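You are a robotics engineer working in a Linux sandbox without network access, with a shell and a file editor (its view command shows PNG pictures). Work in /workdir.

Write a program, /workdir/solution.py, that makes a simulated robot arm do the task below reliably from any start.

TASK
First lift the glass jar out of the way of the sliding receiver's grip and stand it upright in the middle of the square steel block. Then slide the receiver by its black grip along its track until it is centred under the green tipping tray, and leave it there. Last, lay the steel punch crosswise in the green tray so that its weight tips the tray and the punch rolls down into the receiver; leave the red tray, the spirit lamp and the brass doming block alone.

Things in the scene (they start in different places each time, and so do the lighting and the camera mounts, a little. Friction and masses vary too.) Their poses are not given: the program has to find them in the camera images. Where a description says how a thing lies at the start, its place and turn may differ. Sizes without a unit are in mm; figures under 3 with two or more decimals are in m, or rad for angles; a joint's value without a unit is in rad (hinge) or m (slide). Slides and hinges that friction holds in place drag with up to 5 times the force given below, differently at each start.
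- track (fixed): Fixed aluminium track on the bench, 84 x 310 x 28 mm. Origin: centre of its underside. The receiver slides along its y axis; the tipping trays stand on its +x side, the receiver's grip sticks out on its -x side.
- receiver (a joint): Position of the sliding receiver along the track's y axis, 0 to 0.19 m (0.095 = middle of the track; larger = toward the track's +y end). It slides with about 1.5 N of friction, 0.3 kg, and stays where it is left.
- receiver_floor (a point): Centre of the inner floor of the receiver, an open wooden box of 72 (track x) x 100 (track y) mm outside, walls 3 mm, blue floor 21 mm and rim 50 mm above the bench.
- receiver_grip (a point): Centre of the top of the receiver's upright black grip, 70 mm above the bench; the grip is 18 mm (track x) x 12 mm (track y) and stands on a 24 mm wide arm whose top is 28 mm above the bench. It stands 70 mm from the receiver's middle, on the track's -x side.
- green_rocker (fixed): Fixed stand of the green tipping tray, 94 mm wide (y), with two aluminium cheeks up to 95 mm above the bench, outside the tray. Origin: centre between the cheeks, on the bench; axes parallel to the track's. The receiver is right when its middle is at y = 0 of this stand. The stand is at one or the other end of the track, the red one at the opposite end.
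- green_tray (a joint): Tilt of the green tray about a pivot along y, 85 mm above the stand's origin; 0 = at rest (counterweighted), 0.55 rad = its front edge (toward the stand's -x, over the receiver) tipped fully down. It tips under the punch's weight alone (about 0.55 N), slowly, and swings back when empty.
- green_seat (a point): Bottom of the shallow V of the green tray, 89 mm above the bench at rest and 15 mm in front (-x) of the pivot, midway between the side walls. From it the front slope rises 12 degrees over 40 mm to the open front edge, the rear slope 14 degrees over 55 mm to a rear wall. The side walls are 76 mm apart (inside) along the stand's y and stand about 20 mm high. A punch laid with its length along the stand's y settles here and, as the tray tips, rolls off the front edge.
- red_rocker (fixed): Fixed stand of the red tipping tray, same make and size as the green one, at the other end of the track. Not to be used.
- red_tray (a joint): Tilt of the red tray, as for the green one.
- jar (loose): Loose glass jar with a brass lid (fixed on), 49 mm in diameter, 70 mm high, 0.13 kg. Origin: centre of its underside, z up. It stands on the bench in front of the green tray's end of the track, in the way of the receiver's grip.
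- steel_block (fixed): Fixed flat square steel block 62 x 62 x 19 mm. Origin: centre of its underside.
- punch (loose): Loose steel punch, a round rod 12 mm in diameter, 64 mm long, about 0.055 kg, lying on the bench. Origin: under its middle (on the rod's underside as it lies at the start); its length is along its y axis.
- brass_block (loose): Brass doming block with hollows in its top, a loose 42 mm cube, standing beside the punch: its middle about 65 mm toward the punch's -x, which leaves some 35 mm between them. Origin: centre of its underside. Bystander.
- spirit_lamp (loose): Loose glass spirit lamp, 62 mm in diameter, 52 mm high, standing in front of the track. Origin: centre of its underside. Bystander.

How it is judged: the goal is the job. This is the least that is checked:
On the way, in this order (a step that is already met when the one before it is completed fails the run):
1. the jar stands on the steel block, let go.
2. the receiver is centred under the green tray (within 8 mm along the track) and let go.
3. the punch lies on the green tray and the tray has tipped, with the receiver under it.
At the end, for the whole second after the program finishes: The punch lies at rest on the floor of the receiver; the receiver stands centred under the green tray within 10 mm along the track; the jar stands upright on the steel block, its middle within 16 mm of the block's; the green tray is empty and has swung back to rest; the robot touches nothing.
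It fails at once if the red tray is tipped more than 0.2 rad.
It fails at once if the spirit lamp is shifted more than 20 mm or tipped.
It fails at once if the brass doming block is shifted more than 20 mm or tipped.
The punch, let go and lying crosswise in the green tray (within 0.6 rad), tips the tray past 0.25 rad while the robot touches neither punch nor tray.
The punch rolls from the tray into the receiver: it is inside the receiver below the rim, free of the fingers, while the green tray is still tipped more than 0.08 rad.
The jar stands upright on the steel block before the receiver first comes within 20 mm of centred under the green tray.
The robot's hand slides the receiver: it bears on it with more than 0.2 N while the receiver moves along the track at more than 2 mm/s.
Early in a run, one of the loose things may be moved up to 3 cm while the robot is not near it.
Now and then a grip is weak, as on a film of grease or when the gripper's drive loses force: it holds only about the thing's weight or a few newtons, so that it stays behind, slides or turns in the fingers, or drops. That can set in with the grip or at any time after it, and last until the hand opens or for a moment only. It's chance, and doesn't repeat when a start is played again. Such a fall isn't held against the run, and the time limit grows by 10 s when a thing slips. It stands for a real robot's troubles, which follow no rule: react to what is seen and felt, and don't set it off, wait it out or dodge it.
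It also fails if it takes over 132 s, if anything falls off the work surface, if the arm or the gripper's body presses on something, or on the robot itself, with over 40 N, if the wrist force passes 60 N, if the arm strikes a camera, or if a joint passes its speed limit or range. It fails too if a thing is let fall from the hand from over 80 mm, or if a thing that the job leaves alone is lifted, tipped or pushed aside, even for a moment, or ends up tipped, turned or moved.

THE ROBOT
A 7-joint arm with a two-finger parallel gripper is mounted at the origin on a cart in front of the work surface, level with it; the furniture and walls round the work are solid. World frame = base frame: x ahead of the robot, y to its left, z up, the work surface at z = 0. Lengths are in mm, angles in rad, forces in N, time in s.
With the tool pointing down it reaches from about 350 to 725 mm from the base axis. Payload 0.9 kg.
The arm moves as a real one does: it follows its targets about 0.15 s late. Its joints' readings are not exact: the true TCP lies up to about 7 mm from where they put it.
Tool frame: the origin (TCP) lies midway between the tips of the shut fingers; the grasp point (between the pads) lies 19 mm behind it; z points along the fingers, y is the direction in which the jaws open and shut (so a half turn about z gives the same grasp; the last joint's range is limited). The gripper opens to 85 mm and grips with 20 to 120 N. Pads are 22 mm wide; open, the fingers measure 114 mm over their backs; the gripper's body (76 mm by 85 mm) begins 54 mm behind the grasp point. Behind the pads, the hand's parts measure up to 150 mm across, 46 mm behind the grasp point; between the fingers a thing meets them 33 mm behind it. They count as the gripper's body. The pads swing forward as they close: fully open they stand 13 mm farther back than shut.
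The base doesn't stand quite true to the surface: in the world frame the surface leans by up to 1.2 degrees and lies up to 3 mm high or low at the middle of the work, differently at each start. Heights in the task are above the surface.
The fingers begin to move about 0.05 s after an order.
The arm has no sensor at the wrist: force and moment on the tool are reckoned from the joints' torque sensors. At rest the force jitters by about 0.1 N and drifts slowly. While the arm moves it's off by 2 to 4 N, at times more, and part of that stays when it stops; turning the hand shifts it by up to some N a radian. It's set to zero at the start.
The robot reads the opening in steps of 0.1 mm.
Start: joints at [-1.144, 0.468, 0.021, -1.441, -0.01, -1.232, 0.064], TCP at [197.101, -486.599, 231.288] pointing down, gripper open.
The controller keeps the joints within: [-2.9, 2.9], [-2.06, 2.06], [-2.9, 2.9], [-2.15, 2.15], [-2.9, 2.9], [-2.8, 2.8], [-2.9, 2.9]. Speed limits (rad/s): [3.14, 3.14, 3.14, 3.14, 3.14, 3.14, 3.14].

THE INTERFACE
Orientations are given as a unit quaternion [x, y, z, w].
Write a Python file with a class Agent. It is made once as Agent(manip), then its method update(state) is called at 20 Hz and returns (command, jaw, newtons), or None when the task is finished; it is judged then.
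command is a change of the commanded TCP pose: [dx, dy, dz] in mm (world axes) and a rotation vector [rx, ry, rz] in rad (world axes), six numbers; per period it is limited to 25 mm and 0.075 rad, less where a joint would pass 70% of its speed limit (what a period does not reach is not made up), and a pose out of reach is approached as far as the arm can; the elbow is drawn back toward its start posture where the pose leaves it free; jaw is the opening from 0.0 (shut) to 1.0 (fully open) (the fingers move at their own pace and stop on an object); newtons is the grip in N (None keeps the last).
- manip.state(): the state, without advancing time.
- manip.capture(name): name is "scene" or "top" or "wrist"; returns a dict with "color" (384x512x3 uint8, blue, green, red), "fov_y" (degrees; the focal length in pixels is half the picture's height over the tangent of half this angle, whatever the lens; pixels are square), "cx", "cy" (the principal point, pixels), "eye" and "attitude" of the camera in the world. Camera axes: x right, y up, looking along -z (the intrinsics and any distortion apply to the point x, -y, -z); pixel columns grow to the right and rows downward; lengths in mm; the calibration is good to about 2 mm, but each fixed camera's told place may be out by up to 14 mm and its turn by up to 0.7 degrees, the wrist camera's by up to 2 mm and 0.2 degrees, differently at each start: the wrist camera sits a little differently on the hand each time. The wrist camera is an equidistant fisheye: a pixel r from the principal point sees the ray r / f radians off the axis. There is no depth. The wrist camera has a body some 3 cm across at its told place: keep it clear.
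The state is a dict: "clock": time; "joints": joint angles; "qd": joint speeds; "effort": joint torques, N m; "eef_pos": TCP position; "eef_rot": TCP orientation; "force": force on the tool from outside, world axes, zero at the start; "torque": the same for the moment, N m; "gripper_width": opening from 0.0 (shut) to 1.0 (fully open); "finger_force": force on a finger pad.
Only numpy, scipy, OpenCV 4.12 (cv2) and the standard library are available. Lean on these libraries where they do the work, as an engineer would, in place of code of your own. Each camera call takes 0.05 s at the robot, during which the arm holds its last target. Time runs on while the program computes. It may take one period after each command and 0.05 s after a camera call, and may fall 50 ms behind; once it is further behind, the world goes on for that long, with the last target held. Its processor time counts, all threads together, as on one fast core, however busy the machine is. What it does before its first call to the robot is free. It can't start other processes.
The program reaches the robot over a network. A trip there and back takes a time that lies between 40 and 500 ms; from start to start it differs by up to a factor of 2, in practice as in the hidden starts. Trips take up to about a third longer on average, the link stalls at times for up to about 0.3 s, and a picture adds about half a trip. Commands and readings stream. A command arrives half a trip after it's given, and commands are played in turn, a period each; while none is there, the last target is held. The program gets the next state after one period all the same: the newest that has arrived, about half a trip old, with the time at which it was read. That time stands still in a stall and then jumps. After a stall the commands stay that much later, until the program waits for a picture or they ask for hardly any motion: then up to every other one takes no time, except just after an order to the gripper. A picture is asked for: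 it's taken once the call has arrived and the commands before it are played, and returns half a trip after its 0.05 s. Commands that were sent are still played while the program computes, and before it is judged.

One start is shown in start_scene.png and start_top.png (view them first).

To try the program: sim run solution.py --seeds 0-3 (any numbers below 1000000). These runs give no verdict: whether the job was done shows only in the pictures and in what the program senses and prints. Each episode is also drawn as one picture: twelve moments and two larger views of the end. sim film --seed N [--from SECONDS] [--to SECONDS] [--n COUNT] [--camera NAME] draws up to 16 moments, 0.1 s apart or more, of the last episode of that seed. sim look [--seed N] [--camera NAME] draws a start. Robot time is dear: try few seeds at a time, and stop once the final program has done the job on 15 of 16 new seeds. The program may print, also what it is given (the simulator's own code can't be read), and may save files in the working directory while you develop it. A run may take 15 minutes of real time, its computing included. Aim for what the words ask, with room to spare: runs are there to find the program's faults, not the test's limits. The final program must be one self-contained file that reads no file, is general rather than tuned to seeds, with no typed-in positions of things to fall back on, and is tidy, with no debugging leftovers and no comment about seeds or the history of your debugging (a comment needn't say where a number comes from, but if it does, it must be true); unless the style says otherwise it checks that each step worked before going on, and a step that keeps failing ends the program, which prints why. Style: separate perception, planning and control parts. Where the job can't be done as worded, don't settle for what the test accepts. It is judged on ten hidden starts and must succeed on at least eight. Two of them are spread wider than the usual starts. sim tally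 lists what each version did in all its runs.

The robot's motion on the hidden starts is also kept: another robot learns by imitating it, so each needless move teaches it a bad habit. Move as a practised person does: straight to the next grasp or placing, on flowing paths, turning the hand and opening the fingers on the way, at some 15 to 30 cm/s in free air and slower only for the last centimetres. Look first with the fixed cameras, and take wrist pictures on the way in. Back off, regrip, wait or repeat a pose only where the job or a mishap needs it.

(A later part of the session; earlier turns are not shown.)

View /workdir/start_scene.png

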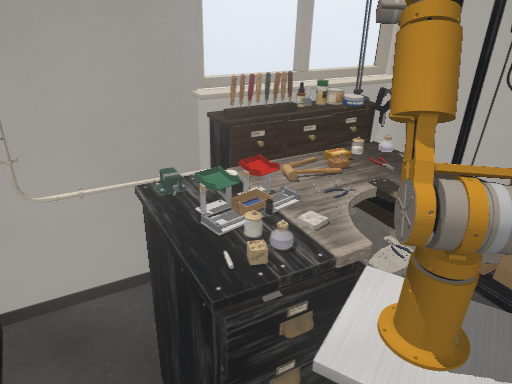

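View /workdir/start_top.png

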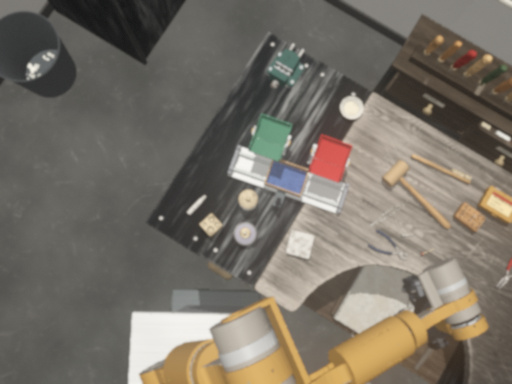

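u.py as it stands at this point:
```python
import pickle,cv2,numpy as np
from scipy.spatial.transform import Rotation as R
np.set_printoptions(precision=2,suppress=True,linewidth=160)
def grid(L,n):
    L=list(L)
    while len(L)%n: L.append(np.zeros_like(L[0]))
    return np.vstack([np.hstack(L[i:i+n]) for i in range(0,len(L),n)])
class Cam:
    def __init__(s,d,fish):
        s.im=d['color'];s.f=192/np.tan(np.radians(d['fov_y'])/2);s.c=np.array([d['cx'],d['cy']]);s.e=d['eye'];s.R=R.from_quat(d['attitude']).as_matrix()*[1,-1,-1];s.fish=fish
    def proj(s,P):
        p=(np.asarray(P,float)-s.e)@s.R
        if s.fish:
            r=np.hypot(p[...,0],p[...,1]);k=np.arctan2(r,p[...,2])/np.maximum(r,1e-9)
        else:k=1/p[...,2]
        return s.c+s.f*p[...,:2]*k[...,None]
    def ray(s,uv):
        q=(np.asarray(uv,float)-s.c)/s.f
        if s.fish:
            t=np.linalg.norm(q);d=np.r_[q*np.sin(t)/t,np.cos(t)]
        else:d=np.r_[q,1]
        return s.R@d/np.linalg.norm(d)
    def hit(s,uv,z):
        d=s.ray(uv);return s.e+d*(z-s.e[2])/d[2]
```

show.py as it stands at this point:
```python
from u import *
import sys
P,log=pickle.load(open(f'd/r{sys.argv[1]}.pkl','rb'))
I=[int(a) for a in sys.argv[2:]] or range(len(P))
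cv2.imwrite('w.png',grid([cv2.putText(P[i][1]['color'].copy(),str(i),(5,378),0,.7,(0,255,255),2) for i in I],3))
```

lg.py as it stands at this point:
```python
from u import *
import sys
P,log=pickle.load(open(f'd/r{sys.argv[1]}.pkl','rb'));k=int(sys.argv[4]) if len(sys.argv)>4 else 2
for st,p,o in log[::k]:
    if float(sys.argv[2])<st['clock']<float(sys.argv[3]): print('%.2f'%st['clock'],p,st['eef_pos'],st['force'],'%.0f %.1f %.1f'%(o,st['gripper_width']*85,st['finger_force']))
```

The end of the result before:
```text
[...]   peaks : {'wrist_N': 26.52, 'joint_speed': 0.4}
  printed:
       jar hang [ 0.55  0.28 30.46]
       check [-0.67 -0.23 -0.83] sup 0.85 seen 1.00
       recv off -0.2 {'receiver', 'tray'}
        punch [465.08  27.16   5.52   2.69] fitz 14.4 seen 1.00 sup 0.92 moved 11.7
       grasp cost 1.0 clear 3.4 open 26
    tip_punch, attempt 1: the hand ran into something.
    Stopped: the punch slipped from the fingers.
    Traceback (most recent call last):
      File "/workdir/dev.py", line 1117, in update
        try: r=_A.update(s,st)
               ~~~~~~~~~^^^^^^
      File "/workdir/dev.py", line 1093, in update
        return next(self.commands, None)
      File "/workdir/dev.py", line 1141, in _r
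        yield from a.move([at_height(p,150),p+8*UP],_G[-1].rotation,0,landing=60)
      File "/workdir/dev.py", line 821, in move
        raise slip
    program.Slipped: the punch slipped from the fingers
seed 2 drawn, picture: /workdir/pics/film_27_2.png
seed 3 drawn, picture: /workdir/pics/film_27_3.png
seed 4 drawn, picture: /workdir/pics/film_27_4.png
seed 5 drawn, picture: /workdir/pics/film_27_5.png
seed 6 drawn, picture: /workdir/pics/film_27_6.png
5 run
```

```bash
cd /workdir; for s in 2 4 6; do echo seed $s; python3 - $s <<'E'
from u import *
import sys
P,log=pickle.load(open(f'd/r{sys.argv[1]}.pkl','rb'))
F=[np.linalg.norm(l[0]['force']) for l in log];i=next(i for i,f in enumerate(F) if f>25)
for st,p,o in log[i-12:i+30:2]: print('%.2f'%st['clock'],p,st['eef_pos'],st['force'],'%.0f %.1f %.1f'%(o,st['gripper_width']*85,st['finger_force']))
E
done; python3 - <<'E'
from u import *
L=[]
for s,I in ((2,[6,7]),(3,[6,7]),(4,[6,7,9]),(5,[6,7,9]),(6,[2,6])):
    P,_=pickle.load(open(f'd/r{s}.pkl','rb'));L+=[cv2.putText(P[i][1]['color'].copy(),f'{s}:{i}',(5,378),0,.7,(0,255,255),2) for i in I]
cv2.imwrite('w.png',grid(L,3))
E
```

View /workdir/w.png

```text
seed 2
17.02 [465.4   34.47  -2.41] [466.5   35.3   25.71] [-1.03  1.3  -1.64] 26 26.0 0.0
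17.12 [465.4   34.47  -2.41] [466.51  35.16  16.37] [-1.74  1.18 -0.09] 0 26.0 0.0
17.26 [465.4   34.47  -2.41] [466.8   34.7    9.77] [-1.74  0.86  0.1 ] 0 26.0 0.0
17.37 [465.4   34.47  -0.91] [466.49  33.85   3.76] [-1.86  1.5   0.82] 0 26.0 0.0
17.47 [465.4   34.47   7.09] [465.63  33.87  -0.01] [-0.89  1.13 -1.09] 0 26.0 0.0
17.53 [465.4   34.47  23.09] [465.01  33.9   -1.2 ] [-0.65  1.07 -0.3 ] 0 26.0 0.2
17.61 [465.4   34.47  23.09] [464.13  34.15  -1.34] [-14.91   6.97  28.38] 0 23.7 14.3
17.75 [465.4   34.47   7.09] [460.99  35.24  -1.  ] [-12.91   6.47  33.02] 0 10.5 40.3
17.86 [465.4   34.47  -0.91] [460.92  35.26  -0.95] [-9.91  5.91 18.6 ] 0 10.4 36.1
17.97 [465.4   34.47  -2.41] [461.66  34.85  -0.55] [-1.08  1.02 -0.86] 0 10.3 34.1
18.07 [465.4   34.47  -2.41] [462.25  33.74   5.6 ] [-1.26  0.93 -1.4 ] 0 10.3 34.1
18.13 [465.4   34.47  -2.41] [462.87  33.65  14.96] [-1.33  1.62 -1.03] 0 10.3 34.1
18.23 [465.4   34.47  -2.41] [465.76  33.94  21.91] [-1.45  1.84  0.3 ] 0 10.3 34.1
18.34 [465.4   34.47  -2.41] [467.76  34.1   14.25] [-1.04  1.58  0.47] 0 10.3 34.1
18.48 [465.4   34.47  -2.41] [466.55  34.19   2.32] [-1.98  1.09 -0.35] 0 10.3 34.1
18.53 [465.4   34.47  -2.41] [465.92  34.17  -0.02] [-1.54  1.03 -0.74] 0 10.3 34.1
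18.66 [465.4   34.47  -0.9 ] [465.77  34.16  -0.92] [-1.68  1.95  6.96] 0 10.3 38.1
18.77 [465.4   34.47   7.1 ] [465.73  34.17  -0.94] [-0.07  2.3   8.24] 0 10.3 39.4
18.87 [465.4   34.47  23.09] [465.73  34.17  -0.94] [-0.11  2.38  7.78] 0 10.3 39.0
18.95 [465.4   34.47  46.4 ] [465.73  34.18  -0.95] [-0.45  2.5   8.14] 0 10.3 39.2
18.97 [465.4   34.47  71.82] [465.73  34.17  -0.95] [-0.5   2.54  8.22] 0 10.3 39.2
seed 4
6.09 [450.16 -94.74  22.38] [452.26 -94.35  47.49] [ 3.14 -0.15 -0.07] 0 72.0 0.0
6.16 [450.16 -94.74  22.38] [452.21 -94.46  39.88] [ 2.96 -0.71  0.17] 0 72.0 0.0
6.33 [450.16 -94.74  23.88] [451.23 -95.25  27.85] [ 2.41 -1.98  2.3 ] 0 72.0 0.0
6.40 [450.16 -94.74  31.88] [450.89 -95.26  25.22] [ 2.08 -2.23  2.19] 0 72.0 0.0
6.53 [450.16 -94.74  47.88] [450.64 -95.17  23.67] [ 2.39 -1.36  2.16] 0 70.6 0.0
6.63 [450.16 -94.74  69.88] [450.18 -95.09  23.27] [ 2.39 -1.79  2.39] 0 55.4 0.0
6.69 [449.59 -95.5   88.48] [450.01 -95.1   23.3 ] [-2.81  2.37 27.36] 0 47.2 35.3
6.81 [ 445.75 -100.63  101.14] [450.05 -95.15  23.4 ] [ 4.41 -1.79  7.1 ] 0 47.0 35.0
6.89 [ 438.26 -110.64  107.74] [449.69 -95.08  23.45] [ 4.61 -2.23  3.18] 0 47.0 35.6
7.03 [ 427.05 -125.61  108.79] [446.67 -94.39  29.36] [ 1.96 -0.64 -3.53] 0 46.9 36.2
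7.11 [ 412.37 -145.22  108.79] [447.52 -94.59  40.1 ] [ 3.28 -0.09 -3.3 ] 0 46.9 36.2
7.23 [ 396.79 -166.03  108.79] [448.58 -94.84  64.06] [ 2.79  0.68 -2.38] 0 46.9 36.2
7.33 [ 381.2  -186.85  108.79] [448.57 -95.47  82.39] [ 3.73  0.88 -2.47] 0 46.9 36.3
7.42 [ 365.62 -207.66  108.79] [446.11 -98.23  95.04] [ 2.63  1.19 -2.54] 0 46.9 36.3
7.53 [ 350.04 -228.48  108.79] [ 440.91 -108.75  105.  ] [ 3.72  1.41 -2.24] 0 46.9 36.3
7.62 [ 334.46 -249.29  108.79] [ 432.11 -122.2   108.43] [ 4.71  0.54 -2.43] 0 46.9 36.3
7.72 [ 318.9  -270.08  108.79] [ 418.58 -138.42  109.12] [ 4.01  1.2  -1.72] 0 46.9 36.2
7.83 [ 304.71 -289.03  108.62] [ 402.42 -160.29  109.36] [ 4.31  0.71 -1.83] 0 46.9 36.3
7.93 [ 295.05 -301.93  105.1 ] [ 385.75 -182.77  109.48] [ 3.15  2.47 -0.93] 0 46.9 36.3
8.03 [ 290.73 -307.71   97.41] [ 371.54 -201.87  109.52] [ 3.71  0.94 -1.87] 0 46.9 36.3
8.12 [ 290.37 -308.19   86.38] [ 357.31 -220.97  109.54] [ 3.56  0.24 -2.16] 0 46.9 36.3
seed 6
18.26 [469.59  24.91   6.39] [470.28  23.65  20.6 ] [ 0.4  -1.57  2.31] 0 26.0 0.0
18.36 [469.59  24.91   6.64] [470.01  24.33  13.3 ] [-0.07 -2.34  1.43] 0 26.0 0.0
18.45 [469.59  24.91  10.9 ] [469.75  24.96   9.45] [ 0.89 -1.65  1.07] 0 26.0 0.0
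18.53 [469.59  24.91  22.89] [469.77  24.85   8.06] [ 0.9  -1.64  1.84] 0 26.0 0.0
18.63 [469.59  24.91  42.51] [469.72  24.78   7.35] [ 0.31 -1.66  1.53] 0 15.2 0.0
18.75 [469.78  24.69  63.06] [469.84  24.66   6.97] [-2.09 -0.19 17.73] 0 7.7 35.3
18.86 [469.78  24.69  63.06] [470.14  24.53   7.25] [-6.23 -0.59 39.96] 0 7.2 39.7
18.97 [469.59  24.91  42.51] [471.19  24.04  10.89] [ 1.29 -1.86  0.29] 0 1.6 0.0
19.02 [469.59  24.91  22.89] [469.58  24.32  13.85] [ 0.96 -1.37 -1.61] 0 0.0 0.0
19.16 [469.59  24.91  10.9 ] [466.08  24.64  33.46] [ 2.06 -0.29 -0.97] 0 0.0 0.0
19.27 [469.59  24.91   6.64] [467.77  24.34  53.68] [ 0.72 -1.62  0.85] 0 0.0 0.0
19.32 [469.59  24.91   6.56] [469.48  24.08  59.07] [ 2.37 -0.89  1.59] 0 0.0 0.0
19.45 [469.59  24.91   8.92] [472.35  24.05  51.25] [ 1.33 -2.17  2.61] 0 0.0 0.0
19.56 [469.59  24.91  11.32] [471.31  24.32  32.41] [ 0.99 -2.06  0.55] 0 0.0 0.0
19.65 [469.59  24.91  11.32] [470.36  24.34  19.27] [ 1.08 -2.34  0.56] 0 0.0 0.0
19.74 [469.59  24.91  11.32] [469.89  24.43  11.7 ] [ 0.95 -2.26  2.32] 0 0.0 0.0
19.87 [469.59  24.91  11.32] [471.59  23.64  10.24] [ 0.52 -1.7  28.77] 0 -0.0 13.3
19.96 [469.59  24.91  11.32] [471.8   23.58  10.47] [-0.54 -3.01 15.21] 0 -0.0 6.4
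20.06 [469.59  24.91  11.32] [471.36  23.92  10.61] [ 0.2  -1.77  8.49] 0 -0.0 3.4
20.15 [469.59  24.91  11.57] [470.92  24.13  10.66] [ 0.5  -1.42  7.22] 0 -0.0 2.7
20.15 [469.59  24.91  14.02] [470.92  24.13  10.66] [ 0.5  -1.42  7.22] 0 -0.0 2.7
```

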